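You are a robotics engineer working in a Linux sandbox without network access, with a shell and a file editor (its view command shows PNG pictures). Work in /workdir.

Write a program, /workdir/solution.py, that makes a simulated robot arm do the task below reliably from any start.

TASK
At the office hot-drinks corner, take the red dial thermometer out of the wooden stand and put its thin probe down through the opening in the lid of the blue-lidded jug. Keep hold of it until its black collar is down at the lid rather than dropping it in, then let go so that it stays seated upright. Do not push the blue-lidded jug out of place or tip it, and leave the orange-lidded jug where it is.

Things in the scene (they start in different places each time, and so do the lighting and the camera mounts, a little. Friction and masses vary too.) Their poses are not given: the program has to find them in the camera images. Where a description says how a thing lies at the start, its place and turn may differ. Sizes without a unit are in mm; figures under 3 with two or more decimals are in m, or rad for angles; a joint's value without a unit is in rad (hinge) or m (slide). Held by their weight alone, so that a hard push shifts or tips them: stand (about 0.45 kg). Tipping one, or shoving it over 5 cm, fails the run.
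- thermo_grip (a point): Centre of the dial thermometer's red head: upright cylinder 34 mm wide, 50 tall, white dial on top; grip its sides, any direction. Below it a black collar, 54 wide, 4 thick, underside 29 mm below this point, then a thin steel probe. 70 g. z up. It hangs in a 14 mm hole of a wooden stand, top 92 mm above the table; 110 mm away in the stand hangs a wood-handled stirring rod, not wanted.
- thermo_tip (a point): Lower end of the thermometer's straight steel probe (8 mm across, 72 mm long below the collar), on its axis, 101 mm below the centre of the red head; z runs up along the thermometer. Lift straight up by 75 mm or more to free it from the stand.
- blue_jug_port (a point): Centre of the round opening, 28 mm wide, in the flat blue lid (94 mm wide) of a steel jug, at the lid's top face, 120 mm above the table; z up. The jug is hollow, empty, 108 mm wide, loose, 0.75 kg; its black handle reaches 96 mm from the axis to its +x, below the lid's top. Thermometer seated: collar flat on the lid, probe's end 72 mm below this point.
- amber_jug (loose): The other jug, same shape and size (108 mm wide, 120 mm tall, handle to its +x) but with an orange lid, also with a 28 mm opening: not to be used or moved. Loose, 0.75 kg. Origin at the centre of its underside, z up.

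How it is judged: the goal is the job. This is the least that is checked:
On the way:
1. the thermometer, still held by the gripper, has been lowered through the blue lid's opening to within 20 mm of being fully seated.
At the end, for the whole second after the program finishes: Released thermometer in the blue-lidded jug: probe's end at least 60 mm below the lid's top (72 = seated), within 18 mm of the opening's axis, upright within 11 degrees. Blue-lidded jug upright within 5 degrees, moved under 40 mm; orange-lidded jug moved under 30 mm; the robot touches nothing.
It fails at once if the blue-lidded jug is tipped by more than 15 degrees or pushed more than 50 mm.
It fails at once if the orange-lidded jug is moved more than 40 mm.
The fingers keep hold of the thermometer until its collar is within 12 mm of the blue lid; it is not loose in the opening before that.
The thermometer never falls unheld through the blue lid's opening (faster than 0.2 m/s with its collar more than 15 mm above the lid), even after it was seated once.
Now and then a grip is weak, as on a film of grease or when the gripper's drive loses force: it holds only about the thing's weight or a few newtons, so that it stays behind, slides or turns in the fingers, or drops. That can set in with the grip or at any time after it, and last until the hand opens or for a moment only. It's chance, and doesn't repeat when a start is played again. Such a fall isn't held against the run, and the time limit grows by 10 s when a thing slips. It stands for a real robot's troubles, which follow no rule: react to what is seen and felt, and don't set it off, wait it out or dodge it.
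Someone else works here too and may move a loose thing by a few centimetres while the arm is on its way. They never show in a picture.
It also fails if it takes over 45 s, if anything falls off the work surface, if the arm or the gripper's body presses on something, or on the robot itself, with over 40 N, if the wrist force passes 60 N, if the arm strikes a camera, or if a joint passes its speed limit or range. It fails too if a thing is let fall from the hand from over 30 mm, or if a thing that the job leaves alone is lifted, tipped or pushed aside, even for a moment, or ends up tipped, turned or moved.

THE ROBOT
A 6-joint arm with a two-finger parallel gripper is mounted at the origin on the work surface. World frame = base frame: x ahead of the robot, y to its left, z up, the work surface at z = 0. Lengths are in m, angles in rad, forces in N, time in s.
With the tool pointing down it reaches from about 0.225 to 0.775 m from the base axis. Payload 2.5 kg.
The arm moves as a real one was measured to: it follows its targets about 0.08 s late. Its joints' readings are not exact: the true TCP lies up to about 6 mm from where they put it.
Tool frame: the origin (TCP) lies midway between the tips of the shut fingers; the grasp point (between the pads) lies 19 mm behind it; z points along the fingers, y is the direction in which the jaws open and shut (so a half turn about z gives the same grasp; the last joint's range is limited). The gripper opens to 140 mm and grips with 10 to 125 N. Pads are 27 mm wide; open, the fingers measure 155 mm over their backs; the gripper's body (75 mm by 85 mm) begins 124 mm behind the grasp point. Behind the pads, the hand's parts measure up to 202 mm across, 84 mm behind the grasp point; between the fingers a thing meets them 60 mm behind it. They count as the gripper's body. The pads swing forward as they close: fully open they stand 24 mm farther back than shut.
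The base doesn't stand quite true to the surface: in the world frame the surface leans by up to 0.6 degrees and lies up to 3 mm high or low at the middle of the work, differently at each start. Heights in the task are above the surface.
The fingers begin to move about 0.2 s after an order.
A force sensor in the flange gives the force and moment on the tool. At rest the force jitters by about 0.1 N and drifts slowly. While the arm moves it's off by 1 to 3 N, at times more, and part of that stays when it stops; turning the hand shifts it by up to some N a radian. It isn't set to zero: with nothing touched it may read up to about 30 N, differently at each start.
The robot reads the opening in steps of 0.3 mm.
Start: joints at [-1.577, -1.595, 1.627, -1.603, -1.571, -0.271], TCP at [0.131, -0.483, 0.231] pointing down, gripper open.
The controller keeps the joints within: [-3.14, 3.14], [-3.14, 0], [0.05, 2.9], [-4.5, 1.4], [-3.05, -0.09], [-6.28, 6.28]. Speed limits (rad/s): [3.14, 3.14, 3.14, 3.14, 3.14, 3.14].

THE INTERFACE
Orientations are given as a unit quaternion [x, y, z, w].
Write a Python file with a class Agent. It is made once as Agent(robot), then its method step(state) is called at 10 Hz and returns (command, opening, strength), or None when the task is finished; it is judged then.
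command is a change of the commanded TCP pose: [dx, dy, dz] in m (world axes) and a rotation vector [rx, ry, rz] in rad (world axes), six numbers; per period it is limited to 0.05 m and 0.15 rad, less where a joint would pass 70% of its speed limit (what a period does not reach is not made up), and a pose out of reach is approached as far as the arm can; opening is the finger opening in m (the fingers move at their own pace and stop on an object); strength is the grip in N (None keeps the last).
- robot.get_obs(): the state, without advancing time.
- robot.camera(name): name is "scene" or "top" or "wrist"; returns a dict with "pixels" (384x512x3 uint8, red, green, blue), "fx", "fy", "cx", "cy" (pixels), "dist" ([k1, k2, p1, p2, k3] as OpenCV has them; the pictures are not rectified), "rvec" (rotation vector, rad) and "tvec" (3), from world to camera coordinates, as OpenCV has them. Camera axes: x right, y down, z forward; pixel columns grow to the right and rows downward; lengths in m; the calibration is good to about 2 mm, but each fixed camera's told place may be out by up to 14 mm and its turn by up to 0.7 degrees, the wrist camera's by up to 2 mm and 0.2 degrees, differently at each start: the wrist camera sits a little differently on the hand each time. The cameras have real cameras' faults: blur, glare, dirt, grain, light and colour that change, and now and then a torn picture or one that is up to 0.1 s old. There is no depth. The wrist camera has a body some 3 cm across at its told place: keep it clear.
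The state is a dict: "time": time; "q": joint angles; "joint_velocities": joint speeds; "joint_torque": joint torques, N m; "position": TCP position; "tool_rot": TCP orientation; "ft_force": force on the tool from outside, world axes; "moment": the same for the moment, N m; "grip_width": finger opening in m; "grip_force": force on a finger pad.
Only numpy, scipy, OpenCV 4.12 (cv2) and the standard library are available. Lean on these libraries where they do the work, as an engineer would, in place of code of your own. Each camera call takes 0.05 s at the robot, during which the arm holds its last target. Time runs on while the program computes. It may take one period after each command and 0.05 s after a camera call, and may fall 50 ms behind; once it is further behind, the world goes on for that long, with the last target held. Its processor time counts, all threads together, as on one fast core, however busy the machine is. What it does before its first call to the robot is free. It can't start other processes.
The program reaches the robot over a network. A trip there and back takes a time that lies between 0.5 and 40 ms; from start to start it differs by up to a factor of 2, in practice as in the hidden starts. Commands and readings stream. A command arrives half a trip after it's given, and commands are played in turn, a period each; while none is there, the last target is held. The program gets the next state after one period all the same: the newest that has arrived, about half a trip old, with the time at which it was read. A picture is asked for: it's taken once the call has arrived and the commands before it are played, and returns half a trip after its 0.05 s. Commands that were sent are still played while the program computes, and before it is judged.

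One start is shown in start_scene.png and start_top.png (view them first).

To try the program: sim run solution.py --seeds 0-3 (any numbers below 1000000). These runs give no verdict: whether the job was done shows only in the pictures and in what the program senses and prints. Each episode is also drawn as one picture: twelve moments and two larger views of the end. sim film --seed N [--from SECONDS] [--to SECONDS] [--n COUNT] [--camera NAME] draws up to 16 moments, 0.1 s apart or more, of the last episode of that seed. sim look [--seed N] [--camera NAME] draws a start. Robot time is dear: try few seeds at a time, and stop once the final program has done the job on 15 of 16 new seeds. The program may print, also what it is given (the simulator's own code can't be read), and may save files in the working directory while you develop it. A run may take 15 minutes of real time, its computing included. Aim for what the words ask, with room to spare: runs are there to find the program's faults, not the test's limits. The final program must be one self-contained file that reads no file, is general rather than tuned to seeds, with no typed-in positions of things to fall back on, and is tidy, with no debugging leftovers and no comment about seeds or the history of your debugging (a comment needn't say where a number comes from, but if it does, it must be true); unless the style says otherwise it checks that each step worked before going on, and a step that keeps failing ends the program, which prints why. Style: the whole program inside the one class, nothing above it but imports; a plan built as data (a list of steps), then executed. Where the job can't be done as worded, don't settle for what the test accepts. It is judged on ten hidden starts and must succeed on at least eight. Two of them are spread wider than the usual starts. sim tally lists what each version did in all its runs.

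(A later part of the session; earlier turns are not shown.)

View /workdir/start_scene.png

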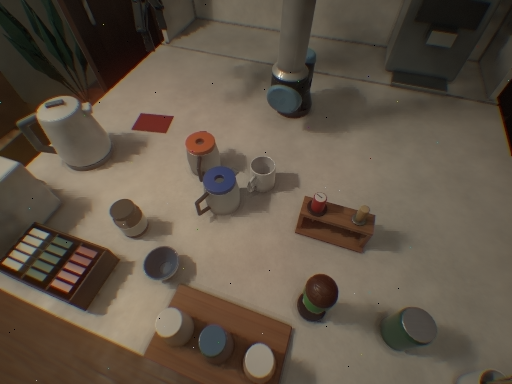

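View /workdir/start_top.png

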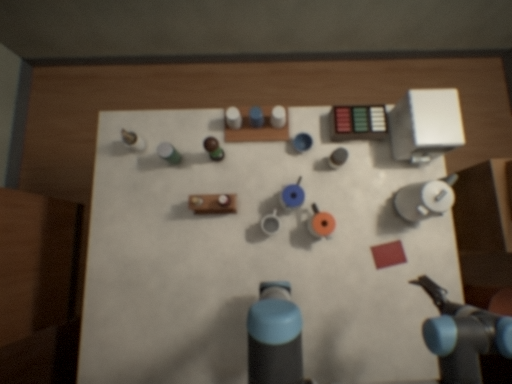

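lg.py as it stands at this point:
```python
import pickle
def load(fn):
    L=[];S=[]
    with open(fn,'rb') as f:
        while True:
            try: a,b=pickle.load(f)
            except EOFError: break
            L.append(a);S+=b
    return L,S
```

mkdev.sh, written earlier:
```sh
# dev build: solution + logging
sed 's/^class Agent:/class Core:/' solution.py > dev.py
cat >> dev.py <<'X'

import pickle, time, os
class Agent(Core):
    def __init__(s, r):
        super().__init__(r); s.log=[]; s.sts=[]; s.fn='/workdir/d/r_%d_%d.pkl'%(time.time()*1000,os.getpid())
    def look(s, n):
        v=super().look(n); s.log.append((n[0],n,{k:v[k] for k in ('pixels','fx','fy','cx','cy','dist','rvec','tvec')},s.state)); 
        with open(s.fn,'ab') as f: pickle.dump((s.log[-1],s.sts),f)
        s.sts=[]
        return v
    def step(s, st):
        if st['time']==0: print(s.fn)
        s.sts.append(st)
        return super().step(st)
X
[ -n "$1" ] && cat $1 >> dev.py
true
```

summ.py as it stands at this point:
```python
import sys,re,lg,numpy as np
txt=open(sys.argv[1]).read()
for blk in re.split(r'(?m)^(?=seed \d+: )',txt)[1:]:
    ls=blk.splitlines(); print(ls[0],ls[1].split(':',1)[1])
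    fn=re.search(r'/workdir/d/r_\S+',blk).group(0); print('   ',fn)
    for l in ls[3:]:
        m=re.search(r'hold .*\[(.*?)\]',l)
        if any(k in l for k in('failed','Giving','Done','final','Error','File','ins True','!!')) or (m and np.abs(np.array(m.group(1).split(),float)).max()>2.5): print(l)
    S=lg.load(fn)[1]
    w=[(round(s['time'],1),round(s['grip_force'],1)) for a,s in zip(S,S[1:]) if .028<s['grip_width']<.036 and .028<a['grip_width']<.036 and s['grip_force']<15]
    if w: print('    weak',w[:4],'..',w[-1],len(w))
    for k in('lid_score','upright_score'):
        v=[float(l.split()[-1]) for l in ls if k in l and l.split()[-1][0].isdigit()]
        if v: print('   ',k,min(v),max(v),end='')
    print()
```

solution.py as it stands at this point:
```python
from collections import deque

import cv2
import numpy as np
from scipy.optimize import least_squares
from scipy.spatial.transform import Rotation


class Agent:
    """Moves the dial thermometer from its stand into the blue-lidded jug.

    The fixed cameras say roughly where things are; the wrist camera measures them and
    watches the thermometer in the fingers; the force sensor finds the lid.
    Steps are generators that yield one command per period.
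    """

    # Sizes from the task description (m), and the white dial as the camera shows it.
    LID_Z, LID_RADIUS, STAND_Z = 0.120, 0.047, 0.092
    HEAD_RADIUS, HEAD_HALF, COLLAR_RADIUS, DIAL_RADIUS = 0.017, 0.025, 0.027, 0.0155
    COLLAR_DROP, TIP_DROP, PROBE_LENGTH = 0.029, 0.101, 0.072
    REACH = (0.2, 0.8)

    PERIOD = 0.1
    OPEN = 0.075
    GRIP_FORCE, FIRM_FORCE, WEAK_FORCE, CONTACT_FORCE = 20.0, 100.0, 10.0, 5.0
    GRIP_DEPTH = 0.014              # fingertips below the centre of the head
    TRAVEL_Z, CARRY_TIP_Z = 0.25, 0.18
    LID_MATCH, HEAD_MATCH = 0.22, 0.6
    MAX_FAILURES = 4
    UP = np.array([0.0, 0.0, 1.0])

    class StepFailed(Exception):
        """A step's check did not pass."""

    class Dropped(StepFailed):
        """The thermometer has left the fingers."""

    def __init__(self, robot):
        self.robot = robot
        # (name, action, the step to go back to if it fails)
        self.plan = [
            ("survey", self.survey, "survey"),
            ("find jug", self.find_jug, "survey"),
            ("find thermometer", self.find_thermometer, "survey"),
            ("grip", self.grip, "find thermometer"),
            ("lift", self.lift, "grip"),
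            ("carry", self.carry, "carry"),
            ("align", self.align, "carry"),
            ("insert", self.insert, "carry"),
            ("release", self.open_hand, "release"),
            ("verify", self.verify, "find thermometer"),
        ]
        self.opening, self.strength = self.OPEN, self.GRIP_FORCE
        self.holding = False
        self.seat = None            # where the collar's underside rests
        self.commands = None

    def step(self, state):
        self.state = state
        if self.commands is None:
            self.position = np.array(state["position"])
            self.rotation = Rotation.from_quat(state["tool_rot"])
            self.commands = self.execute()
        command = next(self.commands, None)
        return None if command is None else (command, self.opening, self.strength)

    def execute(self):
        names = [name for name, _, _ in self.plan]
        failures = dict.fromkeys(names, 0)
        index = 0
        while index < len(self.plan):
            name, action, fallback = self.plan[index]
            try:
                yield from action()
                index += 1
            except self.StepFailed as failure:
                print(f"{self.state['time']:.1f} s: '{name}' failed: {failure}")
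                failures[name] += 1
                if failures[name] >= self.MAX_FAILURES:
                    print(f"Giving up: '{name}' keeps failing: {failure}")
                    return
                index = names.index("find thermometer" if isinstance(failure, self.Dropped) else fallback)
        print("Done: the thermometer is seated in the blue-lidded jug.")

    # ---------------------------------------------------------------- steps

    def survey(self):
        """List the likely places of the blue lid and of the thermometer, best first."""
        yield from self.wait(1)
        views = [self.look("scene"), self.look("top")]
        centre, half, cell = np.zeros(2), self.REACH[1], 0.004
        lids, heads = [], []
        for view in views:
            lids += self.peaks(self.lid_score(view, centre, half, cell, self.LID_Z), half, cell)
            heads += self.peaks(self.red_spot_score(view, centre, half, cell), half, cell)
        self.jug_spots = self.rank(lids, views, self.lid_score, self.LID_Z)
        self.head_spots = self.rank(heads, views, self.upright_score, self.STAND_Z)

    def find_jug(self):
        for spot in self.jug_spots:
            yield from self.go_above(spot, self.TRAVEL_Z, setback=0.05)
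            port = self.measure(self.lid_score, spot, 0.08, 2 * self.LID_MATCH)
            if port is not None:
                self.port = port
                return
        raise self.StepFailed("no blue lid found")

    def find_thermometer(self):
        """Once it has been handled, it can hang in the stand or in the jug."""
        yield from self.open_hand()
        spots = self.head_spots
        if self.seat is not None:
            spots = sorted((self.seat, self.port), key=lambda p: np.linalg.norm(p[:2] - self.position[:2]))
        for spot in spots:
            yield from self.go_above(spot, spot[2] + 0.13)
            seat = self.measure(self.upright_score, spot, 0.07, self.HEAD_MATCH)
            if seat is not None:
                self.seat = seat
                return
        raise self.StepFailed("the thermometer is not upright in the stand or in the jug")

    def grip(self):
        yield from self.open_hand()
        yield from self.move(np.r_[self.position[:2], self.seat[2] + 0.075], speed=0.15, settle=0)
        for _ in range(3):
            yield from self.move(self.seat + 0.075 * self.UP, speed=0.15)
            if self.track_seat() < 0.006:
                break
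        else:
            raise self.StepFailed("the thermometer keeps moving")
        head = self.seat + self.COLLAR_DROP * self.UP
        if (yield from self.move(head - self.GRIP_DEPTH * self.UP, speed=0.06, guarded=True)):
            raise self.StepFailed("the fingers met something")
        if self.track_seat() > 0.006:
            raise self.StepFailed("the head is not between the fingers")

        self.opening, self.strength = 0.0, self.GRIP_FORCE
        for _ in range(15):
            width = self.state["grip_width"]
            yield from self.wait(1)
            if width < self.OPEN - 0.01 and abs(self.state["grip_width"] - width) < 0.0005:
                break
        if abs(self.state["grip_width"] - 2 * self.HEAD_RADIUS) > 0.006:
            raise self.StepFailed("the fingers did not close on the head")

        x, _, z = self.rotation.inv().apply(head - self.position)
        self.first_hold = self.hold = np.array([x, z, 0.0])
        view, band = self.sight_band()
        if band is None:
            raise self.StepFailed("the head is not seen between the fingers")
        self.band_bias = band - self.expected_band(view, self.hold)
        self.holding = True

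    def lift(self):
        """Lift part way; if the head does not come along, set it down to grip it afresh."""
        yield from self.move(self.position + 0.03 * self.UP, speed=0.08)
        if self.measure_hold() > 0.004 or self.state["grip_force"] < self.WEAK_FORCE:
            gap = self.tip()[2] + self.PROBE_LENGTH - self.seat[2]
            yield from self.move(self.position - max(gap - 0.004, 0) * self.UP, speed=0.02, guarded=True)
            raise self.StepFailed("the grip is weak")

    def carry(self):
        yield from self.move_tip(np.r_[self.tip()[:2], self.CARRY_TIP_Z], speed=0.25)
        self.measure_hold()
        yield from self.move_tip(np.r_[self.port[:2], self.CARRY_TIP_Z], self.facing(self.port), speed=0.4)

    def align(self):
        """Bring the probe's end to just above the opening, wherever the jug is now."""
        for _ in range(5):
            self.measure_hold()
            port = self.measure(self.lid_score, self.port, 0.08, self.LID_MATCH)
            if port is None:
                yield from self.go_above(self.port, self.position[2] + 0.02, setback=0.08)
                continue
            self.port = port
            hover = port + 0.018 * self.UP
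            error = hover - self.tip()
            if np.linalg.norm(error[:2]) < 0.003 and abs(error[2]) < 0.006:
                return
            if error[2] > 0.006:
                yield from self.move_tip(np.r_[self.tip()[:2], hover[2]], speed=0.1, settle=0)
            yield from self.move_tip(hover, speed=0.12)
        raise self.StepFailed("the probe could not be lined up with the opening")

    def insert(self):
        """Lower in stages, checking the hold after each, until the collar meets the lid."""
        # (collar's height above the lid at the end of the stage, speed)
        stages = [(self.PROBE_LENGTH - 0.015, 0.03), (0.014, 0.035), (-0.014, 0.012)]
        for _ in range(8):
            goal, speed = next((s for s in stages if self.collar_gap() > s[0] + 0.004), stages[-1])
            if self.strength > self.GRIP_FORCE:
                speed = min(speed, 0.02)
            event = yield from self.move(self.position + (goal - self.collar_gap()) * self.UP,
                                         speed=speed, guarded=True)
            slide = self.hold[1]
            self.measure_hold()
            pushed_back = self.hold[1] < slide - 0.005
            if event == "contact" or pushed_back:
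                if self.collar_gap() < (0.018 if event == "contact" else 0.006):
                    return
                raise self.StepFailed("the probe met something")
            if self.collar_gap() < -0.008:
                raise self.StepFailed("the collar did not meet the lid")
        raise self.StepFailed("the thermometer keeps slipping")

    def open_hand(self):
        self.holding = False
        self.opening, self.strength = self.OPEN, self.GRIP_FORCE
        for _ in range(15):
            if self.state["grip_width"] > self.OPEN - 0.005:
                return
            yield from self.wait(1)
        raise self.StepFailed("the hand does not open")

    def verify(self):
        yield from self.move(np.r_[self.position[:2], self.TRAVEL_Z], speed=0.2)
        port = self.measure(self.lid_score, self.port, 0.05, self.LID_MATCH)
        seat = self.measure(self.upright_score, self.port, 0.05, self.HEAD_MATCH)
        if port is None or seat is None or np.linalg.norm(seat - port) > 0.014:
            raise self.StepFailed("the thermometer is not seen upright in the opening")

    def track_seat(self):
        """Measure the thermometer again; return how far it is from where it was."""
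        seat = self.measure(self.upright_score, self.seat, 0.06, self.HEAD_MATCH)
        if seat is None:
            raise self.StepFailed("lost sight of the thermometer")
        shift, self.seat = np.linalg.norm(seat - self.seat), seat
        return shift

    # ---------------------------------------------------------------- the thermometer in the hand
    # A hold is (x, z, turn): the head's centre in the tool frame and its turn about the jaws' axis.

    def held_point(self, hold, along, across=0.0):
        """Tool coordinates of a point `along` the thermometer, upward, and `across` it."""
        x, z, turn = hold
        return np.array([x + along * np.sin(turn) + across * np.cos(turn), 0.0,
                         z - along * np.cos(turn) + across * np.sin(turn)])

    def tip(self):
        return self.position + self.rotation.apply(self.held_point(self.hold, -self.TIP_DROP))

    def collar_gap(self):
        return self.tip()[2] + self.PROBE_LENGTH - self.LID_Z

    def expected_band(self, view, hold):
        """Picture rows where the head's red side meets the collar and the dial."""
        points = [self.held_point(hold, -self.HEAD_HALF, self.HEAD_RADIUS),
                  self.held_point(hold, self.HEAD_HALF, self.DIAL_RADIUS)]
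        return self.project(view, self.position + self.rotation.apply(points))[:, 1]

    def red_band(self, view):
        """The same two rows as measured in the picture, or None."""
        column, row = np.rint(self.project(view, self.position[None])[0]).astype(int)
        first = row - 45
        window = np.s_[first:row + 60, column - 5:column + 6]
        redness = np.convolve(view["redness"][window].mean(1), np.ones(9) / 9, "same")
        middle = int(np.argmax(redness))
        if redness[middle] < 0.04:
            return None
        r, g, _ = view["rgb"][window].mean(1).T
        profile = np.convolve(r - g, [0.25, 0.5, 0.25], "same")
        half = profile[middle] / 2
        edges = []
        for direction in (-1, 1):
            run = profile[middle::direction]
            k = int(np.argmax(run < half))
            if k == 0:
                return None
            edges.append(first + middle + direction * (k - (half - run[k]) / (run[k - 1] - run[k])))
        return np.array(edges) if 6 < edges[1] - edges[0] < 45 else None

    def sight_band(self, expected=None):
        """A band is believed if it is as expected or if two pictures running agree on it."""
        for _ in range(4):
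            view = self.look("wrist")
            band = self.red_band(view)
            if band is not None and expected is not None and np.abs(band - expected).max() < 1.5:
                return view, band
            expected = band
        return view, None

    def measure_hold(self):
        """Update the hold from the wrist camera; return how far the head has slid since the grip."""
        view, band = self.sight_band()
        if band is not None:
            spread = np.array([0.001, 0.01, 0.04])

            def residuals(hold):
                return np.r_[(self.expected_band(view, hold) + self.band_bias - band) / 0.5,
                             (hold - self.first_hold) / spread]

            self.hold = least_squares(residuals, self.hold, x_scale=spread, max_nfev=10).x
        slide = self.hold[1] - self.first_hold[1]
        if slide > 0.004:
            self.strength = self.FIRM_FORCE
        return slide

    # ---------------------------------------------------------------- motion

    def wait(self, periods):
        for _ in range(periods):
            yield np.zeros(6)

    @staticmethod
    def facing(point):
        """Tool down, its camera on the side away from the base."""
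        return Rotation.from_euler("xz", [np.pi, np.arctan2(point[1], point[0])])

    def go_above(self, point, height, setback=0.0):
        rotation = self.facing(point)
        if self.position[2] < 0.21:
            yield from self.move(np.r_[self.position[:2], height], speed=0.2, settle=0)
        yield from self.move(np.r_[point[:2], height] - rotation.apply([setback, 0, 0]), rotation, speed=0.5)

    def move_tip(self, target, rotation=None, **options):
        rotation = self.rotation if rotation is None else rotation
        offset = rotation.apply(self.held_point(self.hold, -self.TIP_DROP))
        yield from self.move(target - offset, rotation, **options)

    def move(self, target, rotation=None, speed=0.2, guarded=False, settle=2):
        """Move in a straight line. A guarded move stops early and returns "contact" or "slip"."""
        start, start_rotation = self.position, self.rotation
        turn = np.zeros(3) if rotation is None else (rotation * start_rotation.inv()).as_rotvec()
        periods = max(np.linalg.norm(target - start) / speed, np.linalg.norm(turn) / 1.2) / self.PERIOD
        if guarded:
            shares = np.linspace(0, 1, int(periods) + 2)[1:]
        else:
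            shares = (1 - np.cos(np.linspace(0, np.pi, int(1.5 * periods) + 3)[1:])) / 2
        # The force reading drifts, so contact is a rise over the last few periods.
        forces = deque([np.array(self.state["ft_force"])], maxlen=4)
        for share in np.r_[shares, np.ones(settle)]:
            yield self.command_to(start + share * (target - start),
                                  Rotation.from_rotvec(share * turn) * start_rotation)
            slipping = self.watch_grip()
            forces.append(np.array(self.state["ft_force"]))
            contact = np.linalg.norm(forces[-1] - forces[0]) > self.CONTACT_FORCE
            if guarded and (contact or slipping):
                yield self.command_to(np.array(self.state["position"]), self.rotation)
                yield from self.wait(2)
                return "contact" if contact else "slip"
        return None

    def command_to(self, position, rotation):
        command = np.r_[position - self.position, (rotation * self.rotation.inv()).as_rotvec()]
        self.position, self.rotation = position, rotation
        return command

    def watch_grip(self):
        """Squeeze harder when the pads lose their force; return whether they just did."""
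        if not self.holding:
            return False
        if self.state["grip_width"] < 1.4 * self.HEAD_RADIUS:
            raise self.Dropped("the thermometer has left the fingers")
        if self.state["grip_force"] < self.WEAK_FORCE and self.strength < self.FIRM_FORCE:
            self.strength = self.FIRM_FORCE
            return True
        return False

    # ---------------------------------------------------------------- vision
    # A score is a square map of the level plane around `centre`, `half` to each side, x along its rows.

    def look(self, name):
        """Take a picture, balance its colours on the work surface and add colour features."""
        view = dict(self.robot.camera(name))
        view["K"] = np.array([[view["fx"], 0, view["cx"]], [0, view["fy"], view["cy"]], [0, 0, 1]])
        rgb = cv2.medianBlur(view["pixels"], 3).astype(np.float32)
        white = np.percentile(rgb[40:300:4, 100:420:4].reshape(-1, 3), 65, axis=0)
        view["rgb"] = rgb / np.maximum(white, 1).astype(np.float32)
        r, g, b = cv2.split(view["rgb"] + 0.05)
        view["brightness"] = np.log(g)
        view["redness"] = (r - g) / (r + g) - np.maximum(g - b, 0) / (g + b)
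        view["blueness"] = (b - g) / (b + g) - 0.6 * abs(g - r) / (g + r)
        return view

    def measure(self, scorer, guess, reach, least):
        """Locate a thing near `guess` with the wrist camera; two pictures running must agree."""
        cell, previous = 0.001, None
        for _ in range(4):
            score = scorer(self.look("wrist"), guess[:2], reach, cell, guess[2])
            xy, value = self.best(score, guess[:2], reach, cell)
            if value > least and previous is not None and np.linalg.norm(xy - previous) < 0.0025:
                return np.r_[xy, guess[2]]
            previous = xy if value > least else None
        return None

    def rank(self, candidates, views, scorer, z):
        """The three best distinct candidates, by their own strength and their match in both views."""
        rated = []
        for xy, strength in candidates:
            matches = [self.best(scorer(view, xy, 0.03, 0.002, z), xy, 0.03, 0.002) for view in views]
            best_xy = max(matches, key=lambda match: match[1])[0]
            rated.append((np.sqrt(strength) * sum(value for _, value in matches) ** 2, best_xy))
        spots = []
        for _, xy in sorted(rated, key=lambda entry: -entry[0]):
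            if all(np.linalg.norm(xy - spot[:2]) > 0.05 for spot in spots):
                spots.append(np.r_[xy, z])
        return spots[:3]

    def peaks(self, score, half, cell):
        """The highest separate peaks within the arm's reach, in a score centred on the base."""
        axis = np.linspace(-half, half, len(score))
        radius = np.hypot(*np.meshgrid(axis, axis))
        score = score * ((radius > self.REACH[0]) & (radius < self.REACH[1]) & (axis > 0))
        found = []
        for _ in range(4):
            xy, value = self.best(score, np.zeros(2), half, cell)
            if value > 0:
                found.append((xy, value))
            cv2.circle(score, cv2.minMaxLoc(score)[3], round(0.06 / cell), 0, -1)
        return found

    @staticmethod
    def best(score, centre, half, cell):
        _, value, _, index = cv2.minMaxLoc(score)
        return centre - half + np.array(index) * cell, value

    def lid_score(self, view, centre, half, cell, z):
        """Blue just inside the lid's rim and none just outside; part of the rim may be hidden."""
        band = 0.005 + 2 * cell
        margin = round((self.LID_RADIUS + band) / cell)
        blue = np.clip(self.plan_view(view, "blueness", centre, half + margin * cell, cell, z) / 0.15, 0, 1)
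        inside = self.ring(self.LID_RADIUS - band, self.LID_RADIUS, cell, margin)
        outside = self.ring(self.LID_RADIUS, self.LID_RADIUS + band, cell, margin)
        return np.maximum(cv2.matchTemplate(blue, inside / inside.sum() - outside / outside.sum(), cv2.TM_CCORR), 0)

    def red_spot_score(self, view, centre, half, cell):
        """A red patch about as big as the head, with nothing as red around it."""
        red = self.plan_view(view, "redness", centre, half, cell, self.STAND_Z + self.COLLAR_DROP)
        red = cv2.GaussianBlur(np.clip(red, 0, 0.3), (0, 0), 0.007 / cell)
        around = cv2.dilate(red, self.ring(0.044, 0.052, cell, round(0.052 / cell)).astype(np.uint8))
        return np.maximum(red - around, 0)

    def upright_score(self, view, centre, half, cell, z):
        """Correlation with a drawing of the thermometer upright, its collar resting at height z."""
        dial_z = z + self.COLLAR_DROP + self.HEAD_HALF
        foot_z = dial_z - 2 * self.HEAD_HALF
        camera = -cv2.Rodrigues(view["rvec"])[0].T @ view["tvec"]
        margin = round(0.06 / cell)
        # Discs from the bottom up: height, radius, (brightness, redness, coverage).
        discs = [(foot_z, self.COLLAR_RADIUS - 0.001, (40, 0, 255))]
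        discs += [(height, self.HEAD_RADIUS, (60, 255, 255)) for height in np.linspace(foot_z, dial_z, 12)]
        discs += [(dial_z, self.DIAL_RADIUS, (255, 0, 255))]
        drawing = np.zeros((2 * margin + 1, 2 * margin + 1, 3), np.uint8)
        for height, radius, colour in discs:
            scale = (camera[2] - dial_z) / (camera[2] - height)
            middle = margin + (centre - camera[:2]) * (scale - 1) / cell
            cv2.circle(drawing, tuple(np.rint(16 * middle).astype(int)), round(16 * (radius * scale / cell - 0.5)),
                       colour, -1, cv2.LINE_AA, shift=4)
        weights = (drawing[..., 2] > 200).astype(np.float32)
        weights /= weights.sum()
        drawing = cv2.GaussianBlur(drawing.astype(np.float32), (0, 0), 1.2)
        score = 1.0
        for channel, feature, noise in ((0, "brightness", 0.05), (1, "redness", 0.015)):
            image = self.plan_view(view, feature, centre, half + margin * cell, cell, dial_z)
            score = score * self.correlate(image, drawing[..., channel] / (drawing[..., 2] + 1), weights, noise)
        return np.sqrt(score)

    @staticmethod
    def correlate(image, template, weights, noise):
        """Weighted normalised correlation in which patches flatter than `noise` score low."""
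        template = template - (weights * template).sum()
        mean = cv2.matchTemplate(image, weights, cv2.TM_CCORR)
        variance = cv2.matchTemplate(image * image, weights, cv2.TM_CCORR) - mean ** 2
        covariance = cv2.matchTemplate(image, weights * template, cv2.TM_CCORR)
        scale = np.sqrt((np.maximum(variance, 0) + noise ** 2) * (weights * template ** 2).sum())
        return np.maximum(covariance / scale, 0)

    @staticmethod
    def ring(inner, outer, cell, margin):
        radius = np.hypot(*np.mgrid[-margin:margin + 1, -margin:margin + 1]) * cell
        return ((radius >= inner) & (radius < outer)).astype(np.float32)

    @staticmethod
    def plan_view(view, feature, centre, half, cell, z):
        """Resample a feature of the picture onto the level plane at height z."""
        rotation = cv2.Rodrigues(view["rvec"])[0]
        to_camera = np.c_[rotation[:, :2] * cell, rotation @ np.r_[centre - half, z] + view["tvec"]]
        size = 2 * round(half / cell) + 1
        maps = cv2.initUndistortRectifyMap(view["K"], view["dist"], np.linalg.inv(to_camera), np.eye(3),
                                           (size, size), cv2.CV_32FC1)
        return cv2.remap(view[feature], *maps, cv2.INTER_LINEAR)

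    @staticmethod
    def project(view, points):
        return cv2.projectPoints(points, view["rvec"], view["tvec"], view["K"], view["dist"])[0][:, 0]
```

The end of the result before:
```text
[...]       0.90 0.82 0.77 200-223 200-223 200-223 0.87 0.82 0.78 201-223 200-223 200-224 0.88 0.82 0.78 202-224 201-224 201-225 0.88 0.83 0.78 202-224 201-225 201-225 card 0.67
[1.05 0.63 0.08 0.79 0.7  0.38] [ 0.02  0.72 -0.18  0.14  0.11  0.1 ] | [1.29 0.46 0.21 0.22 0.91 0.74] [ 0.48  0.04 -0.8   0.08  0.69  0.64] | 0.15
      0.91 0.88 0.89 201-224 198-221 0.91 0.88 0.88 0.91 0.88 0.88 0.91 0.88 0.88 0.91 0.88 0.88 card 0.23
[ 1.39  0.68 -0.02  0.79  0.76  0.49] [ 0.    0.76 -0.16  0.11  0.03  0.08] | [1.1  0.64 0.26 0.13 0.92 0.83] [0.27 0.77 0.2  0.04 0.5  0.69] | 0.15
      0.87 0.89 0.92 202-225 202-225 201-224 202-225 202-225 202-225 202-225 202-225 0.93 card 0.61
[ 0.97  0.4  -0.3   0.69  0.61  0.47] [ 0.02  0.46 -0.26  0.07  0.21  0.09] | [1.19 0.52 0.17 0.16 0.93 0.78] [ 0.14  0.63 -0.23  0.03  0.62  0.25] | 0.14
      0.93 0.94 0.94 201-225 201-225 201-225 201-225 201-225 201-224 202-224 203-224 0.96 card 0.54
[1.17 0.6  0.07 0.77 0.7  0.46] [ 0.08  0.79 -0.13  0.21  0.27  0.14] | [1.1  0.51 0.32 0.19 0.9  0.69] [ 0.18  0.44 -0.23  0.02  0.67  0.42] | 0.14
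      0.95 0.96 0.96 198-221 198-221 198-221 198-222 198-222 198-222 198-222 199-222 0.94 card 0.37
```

```bash
cd /workdir; sed -i 's/LID_MATCH, HEAD_MATCH = 0.22, 0.6/LID_MATCH, HEAD_MATCH = 0.22, 0.65/' solution.py
cat > trace.py <<'E'

class Agent(Agent):
    def measure(s, scorer, g, reach, least):
        vals=[]
        def sc(*a):
            m=scorer(*a); vals.append(float(m.max())); return m
        r=super().measure(sc,g,reach,least)
        print('%.1f'%s.state['time'],scorer.__name__,None if r is None else ((r-g)[:2]*1000).round(),len(vals),'%.2f'%vals[-1])
        if r is not None and s.holding and np.linalg.norm(r-g)>.006: print('    !! jug moved',((r-g)*1000).round())
        return r
    def measure_hold(s):
        r=super().measure_hold()
        print('%.1f hold'%s.state['time'],s.strength,round(s.state['grip_force'],1),((s.hold-s.first_hold)*(1000,1000,57)).round(1))
        return r
    def insert(s):
        t=s.state['time']
        yield from super().insert()
        print('    ins True gap %.1f mm, %.1f-%.1f s'%(s.collar_gap()*1000,t,s.state['time']))
E
sh mkdev.sh trace.py; (sim run dev.py --seeds 9; sim run dev.py --seeds 11; sim run dev.py --seeds 15-26) > o2.txt; python3 summ.py o2.txt; grep -A32 '^seed 16' o2.txt | head -34
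```

```text
seed 9: ran (20.34 s, 0.08 s of it while the program computed)  {'wrist_N': 13.68, 'joint_speed': 0.36}
    /workdir/d/r_1799213911740_16053.pkl
        ins True gap 1.1 mm, 11.8-16.9 s
    Done: the thermometer is seated in the blue-lidded jug.
    lid_score 0.55 0.82    upright_score 0.91 0.94
seed 11: ran (20.86 s, 0.06 s of it while the program computed)  {'wrist_N': 23.0, 'joint_speed': 0.36}
    /workdir/d/r_1799213948789_18330.pkl
        ins True gap 3.5 mm, 12.6-17.6 s
    Done: the thermometer is seated in the blue-lidded jug.
    lid_score 0.55 0.81    upright_score 0.9 0.94
seed 15: ran (23.72 s)  {'wrist_N': 20.05, 'joint_speed': 0.33}
    /workdir/d/r_1799213977666_20610.pkl
        ins True gap -7.1 mm, 14.3-20.2 s
    Done: the thermometer is seated in the blue-lidded jug.
    lid_score 0.53 0.83    upright_score 0.76 0.92
seed 16: ran (22.15 s, 0.05 s of it while the program computed)  {'wrist_N': 15.61, 'joint_speed': 0.33}
    /workdir/d/r_1799213977696_20609.pkl
    12.9 hold 20.0 19.6 [-0.1 -2.6 -0.4]
    18.8 hold 20.0 19.7 [-0.1 -2.7 -0.1]
        ins True gap 4.6 mm, 14.1-18.8 s
    Done: the thermometer is seated in the blue-lidded jug.
    lid_score 0.58 0.82    upright_score 0.93 0.94
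seed 17: ran (20.92 s, 0.05 s of it while the program computed)  {'wrist_N': 22.95, 'joint_speed': 0.37}
    /workdir/d/r_1799213977877_20611.pkl
        ins True gap -4.0 mm, 12.2-17.6 s
    Done: the thermometer is seated in the blue-lidded jug.
    lid_score 0.55 0.82    upright_score 0.88 0.94
seed 18: ran (23.25 s)  {'wrist_N': 24.89, 'joint_speed': 0.36}
    /workdir/d/r_1799213978266_20613.pkl
    12.1 hold 100.0 98.5 [ 0.3  4.8 -1.9]
    13.2 hold 100.0 98.5 [ 0.3  4.6 -1.8]
    15.4 hold 100.0 98.5 [ 0.3  4.6 -1.8]
    17.9 hold 100.0 98.5 [ 0.3  4.2 -1.7]
    19.9 hold 100.0 98.9 [ 0.3  4.5 -1.6]
        ins True gap -1.5 mm, 13.2-19.9 s
    Done: the thermometer is seated in the blue-lidded jug.
    weak [(10.1, 5.5)] .. (10.1, 5.5) 1
    lid_score 0.56 0.83    upright_score 0.93 0.95
seed 19: ran (22.19 s)  {'wrist_N': 11.73, 'joint_speed': 0.38}
    /workdir/d/r_1799214018393_27090.pkl
        ins True gap 1.3 mm, 13.9-18.8 s
    Done: the thermometer is seated in the blue-lidded jug.
    lid_score 0.55 0.82    upright_score 0.91 0.94
seed 20: ran (21.1 s)  {'wrist_N': 10.55, 'joint_speed': 0.36}
    /workdir/d/r_1799214018645_27120.pkl
        ins True gap 3.6 mm, 13.0-17.8 s
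    Done: the thermometer is seated in the blue-lidded jug.
    lid_score 0.56 0.8    upright_score 0.92 0.94
seed 21: ran (20.99 s)  {'wrist_N': 9.88, 'joint_speed': 0.31}
    /workdir/d/r_1799214020735_27269.pkl
        ins True gap 3.7 mm, 13.0-17.6 s
    Done: the thermometer is seated in the blue-lidded jug.
    lid_score 0.54 0.78    upright_score 0.91 0.95
seed 22: ran (23.5 s)  {'wrist_N': 13.53, 'joint_speed': 0.37}
    /workdir/d/r_1799214025254_27779.pkl
    20.0 hold 20.0 25.8 [ -0.4 -12.1  -0. ]
        ins True gap 1.1 mm, 13.8-20.0 s
    Done: the thermometer is seated in the blue-lidded jug.
    lid_score 0.56 0.82    upright_score 0.94 0.96
seed 23: ran (23.44 s)  {'wrist_N': 17.25, 'joint_speed': 0.36}
    /workdir/d/r_1799214056537_1520.pkl
    12.6 hold 100.0 99.2 [0.3 8.8 0.2]
    13.7 hold 100.0 99.2 [0.3 8.6 0.2]
    15.9 hold 100.0 99.2 [0.3 8.5 0.2]
    18.4 hold 100.0 99.2 [0.3 8.2 0.1]
    20.2 hold 100.0 99.5 [ 0.3  8.6 -0. ]
        ins True gap 0.6 mm, 13.7-20.2 s
    Done: the thermometer is seated in the blue-lidded jug.
    weak [(11.3, 7.4)] .. (11.3, 7.4) 1
    lid_score 0.55 0.77    upright_score 0.9 0.94
seed 24: ran (23.57 s, 0.06 s of it while the program computed)  {'wrist_N': 10.07, 'joint_speed': 0.3}
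    /workdir/d/r_1799214058198_1778.pkl
    9.7 hold 100.0 97.9 [ 0.1  3.2 -0.3]
    12.2 hold 100.0 98.2 [ 0.2  3.2 -0.8]
    13.4 hold 100.0 98.2 [ 0.2  2.8 -0.8]
    15.6 hold 100.0 98.2 [ 0.1  2.6 -0.7]
    18.1 hold 100.0 98.2 [ 0.1  2.8 -0.5]
        ins True gap -3.3 mm, 13.4-20.2 s
    Done: the thermometer is seated in the blue-lidded jug.
    weak [(9.2, 14.6), (9.3, 4.5)] .. (9.3, 4.5) 2
    lid_score 0.57 0.84    upright_score 0.89 0.93
seed 25: ran (21.02 s)  {'wrist_N': 12.99, 'joint_speed': 0.41}
    /workdir/d/r_1799214059533_1832.pkl
        ins True gap -0.7 mm, 12.4-17.6 s
    Done: the thermometer is seated in the blue-lidded jug.
    lid_score 0.54 0.81    upright_score 0.92 0.95
seed 26: ran (25.85 s, 0.09 s of it while the program computed)  {'wrist_N': 21.28, 'joint_speed': 0.38}
    /workdir/d/r_1799214079279_4909.pkl
    8.4 hold 100.0 2.1 [ 1.1 26.5  0.6]
    8.8 s: 'lift' failed: the grip is weak
        ins True gap 2.9 mm, 17.4-22.4 s
    Done: the thermometer is seated in the blue-lidded jug.
    weak [(7.6, 2.1), (7.7, 2.0), (7.8, 1.9), (7.9, 1.6)] .. (9.0, 2.1) 14
    lid_score 0.52 0.79    upright_score 0.93 0.95
seed 16: ran (22.15 s, 0.05 s of it while the program computed)
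  peaks (forces smoothed over 0.04 s; joint_speed as a share of its limit): {'wrist_N': 15.61, 'joint_speed': 0.33}
  printed:
    /workdir/d/r_1799213977696_20609.pkl
    2.4 lid_score [14. 10.] 2 0.82
    4.5 upright_score [11. 15.] 2 0.93
    5.9 upright_score [0. 0.] 2 0.94
    7.2 upright_score [-1. -1.] 2 0.94
    9.0 hold 20.0 19.6 [-0.  -1.  -0.2]
    10.3 hold 20.0 19.6 [-0. -1. -0.]
    12.9 hold 20.0 19.6 [-0.1 -2.6 -0.4]
    12.9 lid_score [ 0. -2.] 2 0.58
    14.1 hold 20.0 19.6 [-0.1 -2.3 -0.3]
    14.1 lid_score [0. 0.] 2 0.59
    15.7 hold 20.0 19.6 [-0.1 -2.2 -0.2]
    17.4 hold 20.0 19.6 [-0.  -1.6 -0.3]
    18.8 hold 20.0 19.7 [-0.1 -2.7 -0.1]
        ins True gap 4.6 mm, 14.1-18.8 s
    20.6 lid_score [-1.  0.] 2 0.82
    20.6 upright_score [-1.  0.] 2 0.93
    Done: the thermometer is seated in the blue-lidded jug.
seed 17: ran (20.92 s, 0.05 s of it while the program computed)
  peaks (forces smoothed over 0.04 s; joint_speed as a share of its limit): {'wrist_N': 22.95, 'joint_speed': 0.37}
  printed:
    /workdir/d/r_1799213977877_20611.pkl
    1.9 lid_score [-9. -8.] 2 0.82
    3.5 upright_score [ 0. -1.] 2 0.91
    4.8 upright_score [-1. -1.] 2 0.88
    6.2 upright_score [0. 0.] 2 0.88
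    7.9 hold 20.0 19.7 [ 0.   0.5 -0.2]
    9.1 hold 20.0 19.7 [ 0.   0.3 -0.2]
    11.1 hold 20.0 19.7 [ 0.1  1.  -0.8]
    11.1 lid_score [ 1. -1.] 2 0.56
--
```

```bash
cd /workdir; python3 -c "
import lg
L,S=lg.load('d/r_1799214025254_27779.pkl')
print([(round(s['time'],1),round(s['grip_force'],1)) for s in S if 6<s['time']<17][::4])
for s in S:
    if 17.5<s['time']<20.3: print(round(s['time'],2),s['position'].round(4),(s['ft_force']-S[0]['ft_force']).round(1),s['grip_width'],round(s['grip_force'],1))"; grep -A4 '^seed.*: ran' o2.txt | grep _score | awk '{$1="";print}' | paste - - | cut -c1-110; grep "seed 22 drawn" o2.txt; cp $(grep "seed 22 drawn" o2.txt | awk '{print $NF}') m.png
```

View /workdir/m.png

```text
[(6.1, 0.0), (6.5, 0.0), (6.9, 0.0), (7.3, 0.0), (7.9, 0.0), (8.5, 19.9), (8.9, 19.9), (9.4, 19.9), (9.8, 19.9), (10.2, 19.9), (10.8, 19.9), (11.2, 19.9), (11.6, 19.9), (12.0, 19.9), (12.4, 19.9), (13.1, 19.9), (13.5, 19.9), (14.3, 19.9), (14.7, 19.9), (15.1, 19.9), (15.5, 19.9), (16.0, 19.9), (16.4, 19.9), (16.8, 19.9)]
17.58 [0.6816 0.064  0.1479] [ 1.4 -0.9 -0.3] 0.033082 19.9
17.68 [0.6816 0.064  0.1467] [ 2.1 -0.9 -0.6] 0.033082 19.9
17.78 [0.6816 0.064  0.1455] [ 1.9 -0.6  0.2] 0.033082 19.9
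17.88 [0.6816 0.064  0.1444] [ 1.1 -0.2  0. ] 0.033082 19.9
17.98 [0.6816 0.064  0.1432] [ 1.  -0.3 -0.5] 0.033082 19.9
18.08 [0.6816 0.064  0.142 ] [ 0.7 -0.6 -0.4] 0.033082 19.9
18.18 [0.6816 0.064  0.1408] [ 0.8 -0.4 -0.6] 0.033082 19.9
18.28 [0.6816 0.064  0.1397] [ 1.8 -0.1 -0.2] 0.033082 19.9
18.38 [0.6816 0.064  0.1385] [ 2.3 -0.2 -0.3] 0.033082 19.9
18.48 [0.6816 0.064  0.1373] [ 2.  -0.7 -0.7] 0.033082 19.9
18.58 [0.6816 0.064  0.1362] [ 2.6 -1.  -0.2] 0.033082 19.9
18.68 [0.6816 0.064  0.135 ] [ 1.4 -0.   2. ] 0.033082 20.1
18.78 [0.6817 0.064  0.1341] [ 1.8 -0.2  2.8] 0.033082 20.5
18.88 [0.6818 0.064  0.133 ] [ 1.2 -0.2  2.4] 0.033082 21.1
18.98 [0.6818 0.064  0.1318] [ 1.5 -0.1  3. ] 0.033082 21.6
19.08 [0.6818 0.064  0.1307] [ 1.6 -0.3  2.9] 0.033082 22.3
19.18 [0.6818 0.064  0.1295] [1.4 0.3 3. ] 0.033082 22.9
19.28 [0.6818 0.064  0.1284] [ 0.7 -0.1  2.5] 0.033082 23.5
19.38 [0.6818 0.064  0.1272] [0.8 0.7 2.6] 0.033082 24.2
19.48 [0.6818 0.064  0.126 ] [1.1 0.6 2.7] 0.033082 24.8
19.58 [0.6818 0.064  0.1249] [1.2 0.2 3. ] 0.033082 25.5
19.68 [0.6819 0.064  0.124 ] [-1.2  0.4 11.1] 0.033082 31.0
19.78 [0.6822 0.064  0.1239] [-1.1  1.  11.4] 0.033082 32.8
19.88 [0.682  0.064  0.1242] [ 1.5 -0.5  1.1] 0.033082 26.8
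19.98 [0.682  0.064  0.1242] [ 1.4 -0.5  1.5] 0.033082 25.8
20.25 [0.682  0.064  0.1242] [ 1.3 -0.4  1.9] 0.033082 25.0
 lid_score [ 10. -10.] 2 0.82	 lid_score [2. 1.] 2 0.81
 lid_score [ -2. -12.] 2 0.83	 lid_score [14. 10.] 2 0.82
 lid_score [-9. -8.] 2 0.82	 lid_score [-10. -20.] 2 0.83
 lid_score [12. -5.] 2 0.82	 lid_score [3. 5.] 2 0.80
 lid_score [11. 3.] 2 0.78	 lid_score [13. -7.] 2 0.82
 lid_score [11. -5.] 2 0.77	 lid_score [ 3. -12.] 2 0.84
 lid_score [4. 6.] 2 0.81	 lid_score [ -6. -15.] 2 0.79
seed 22 drawn, picture: /workdir/pics/film_44_22.png
```

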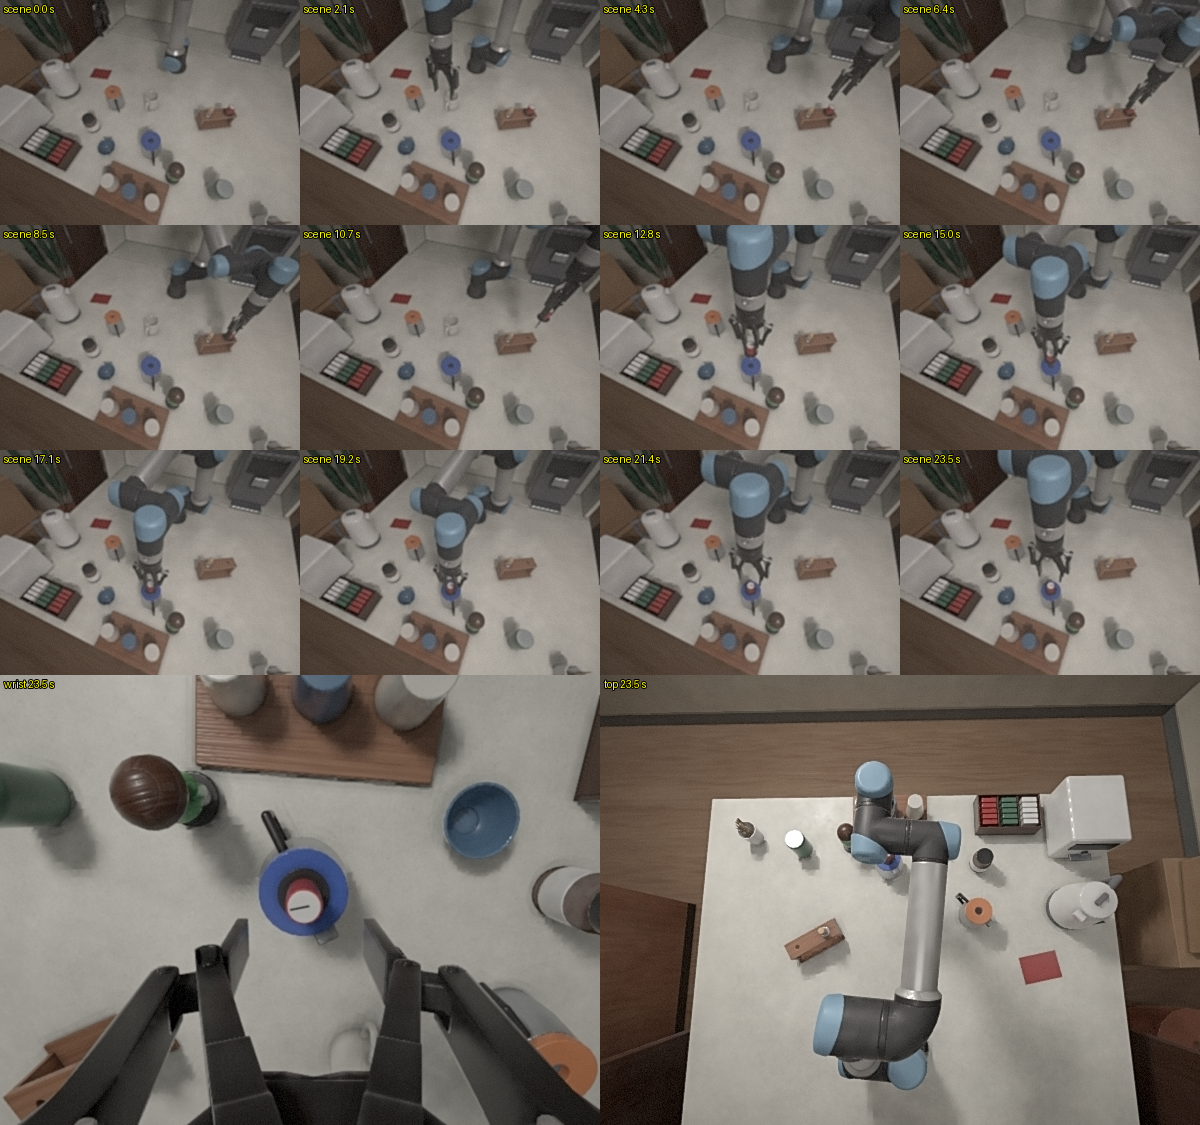

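```bash
cd /workdir; python3 - <<'E'
import lg,re,cv2,numpy as np
np.set_printoptions(precision=3,suppress=True)
def ray(c,uv):
    K=np.array([[c['fx'],0,c['cx']],[0,c['fy'],c['cy']],[0,0,1]]);R=cv2.Rodrigues(c['rvec'])[0]
    p=cv2.undistortPoints(np.array([[uv]],float),K,c['dist'])[0,0];d=R.T@np.r_[p,1];return -R.T@c['tvec'],d/np.linalg.norm(d)
def tri(rs):
    A=sum(np.eye(3)-np.outer(d,d) for o,d in rs);b=sum((np.eye(3)-np.outer(d,d))@o for o,d in rs);return np.linalg.solve(A,b)
L=lg.load('d/r_1799213572343_25228.pkl')[0]
print('mill head',tri([ray(L[0][2],(307,285)),ray(L[4][2],(137,40)),ray(L[6][2],(100,40))]),'cam',ray(L[4][2],(0,0))[0])
print('rod top',tri([ray(L[0][2],(310,223)),ray(L[4][2],(164,201)),ray(L[6][2],(137,228))]))
def fk(q):
    d=[.1625,0,0,.1333,.0997,.0996];a=[0,-.425,-.3922,0,0,0];al=[np.pi/2,0,0,np.pi/2,-np.pi/2,0];T=np.diag([-1.,-1,1,1])
    for i in range(6):
        c,s,ca,sa=np.cos(q[i]),np.sin(q[i]),np.cos(al[i]),np.sin(al[i]);T=T@np.array([[c,-s*ca,s*sa,a[i]*c],[s,c*ca,-c*sa,a[i]*s],[0,sa,ca,d[i]],[0,0,0,1]])
    return T[:3,3]
s=L[0][3];f=fk(s['q']);print(f,s['position']);tl=f[2]-s['position'][2]
for z in(.11,.22,.25,.27,.29):print(z,np.hypot(np.sqrt(.8168**2-(z+tl+.0996-.1625)**2)+.0997,.1333))
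for fn in re.findall(r'/workdir/d/r_\S+',open('o1.txt').read()+open('o2.txt').read()):
    S=lg.load(fn)[1];g=[s for s in S if s['grip_force']>10]
    if g: print(g[0]['position'][:2],g[-1]['position'][:2],'%.2f %.2f'%(np.hypot(*g[0]['position'][:2]),np.hypot(*g[-1]['position'][:2])),'q3min %.2f'%min(s['q'][2] for s in S))
E
```

```text
mill head [0.755 0.22  0.158] cam [0.704 0.102 0.443]
rod top [0.609 0.194 0.136]
[ 0.13  -0.482  0.475] [ 0.131 -0.483  0.231]
0.11 0.8731928011026193
0.22 0.822246843174595
0.25 0.804735121212698
0.27 0.7920902425274273
0.29 0.7786184893833189
[0.664 0.234] [ 0.651 -0.042] 0.70 0.65 q3min 0.87
[0.647 0.277] [ 0.697 -0.011] 0.70 0.70 q3min 0.87
[0.602 0.085] [ 0.514 -0.09 ] 0.61 0.52 q3min 1.24
[0.539 0.437] [0.686 0.107] 0.69 0.69 q3min 0.91
[0.537 0.481] [ 0.581 -0.004] 0.72 0.58 q3min 0.78
[0.505 0.098] [ 0.633 -0.074] 0.51 0.64 q3min 1.15
[0.431 0.175] [0.683 0.041] 0.47 0.68 q3min 0.95
[0.559 0.405] [ 0.349 -0.252] 0.69 0.43 q3min 0.93
[0.443 0.142] [ 0.563 -0.054] 0.47 0.57 q3min 1.37
[0.54  0.439] [0.54  0.442] 0.70 0.70 q3min 0.89
[0.64  0.083] [ 0.691 -0.059] 0.65 0.69 q3min 0.92
[0.393 0.236] [ 0.471 -0.205] 0.46 0.51 q3min 1.51
[0.54 0.44] [ 0.502 -0.222] 0.70 0.55 q3min 0.90
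[0.415 0.357] [ 0.686 -0.164] 0.55 0.71 q3min 0.87
[0.453 0.234] [ 0.403 -0.157] 0.51 0.43 q3min 1.51
[0.465 0.277] [ 0.425 -0.261] 0.54 0.50 q3min 1.43
[0.431 0.437] [ 0.643 -0.009] 0.61 0.64 q3min 1.12
[0.432 0.279] [ 0.65 -0.03] 0.51 0.65 q3min 1.09
[0.594 0.196] [ 0.484 -0.286] 0.63 0.56 q3min 1.18
[0.365 0.387] [0.682 0.064] 0.53 0.69 q3min 0.96
[0.457 0.444] [ 0.612 -0.083] 0.64 0.62 q3min 1.14
[0.526 0.228] [ 0.554 -0.301] 0.57 0.63 q3min 1.15
[0.515 0.331] [0.618 0.108] 0.61 0.63 q3min 1.18
[0.413 0.183] [ 0.592 -0.03 ] 0.45 0.59 q3min 1.29
```

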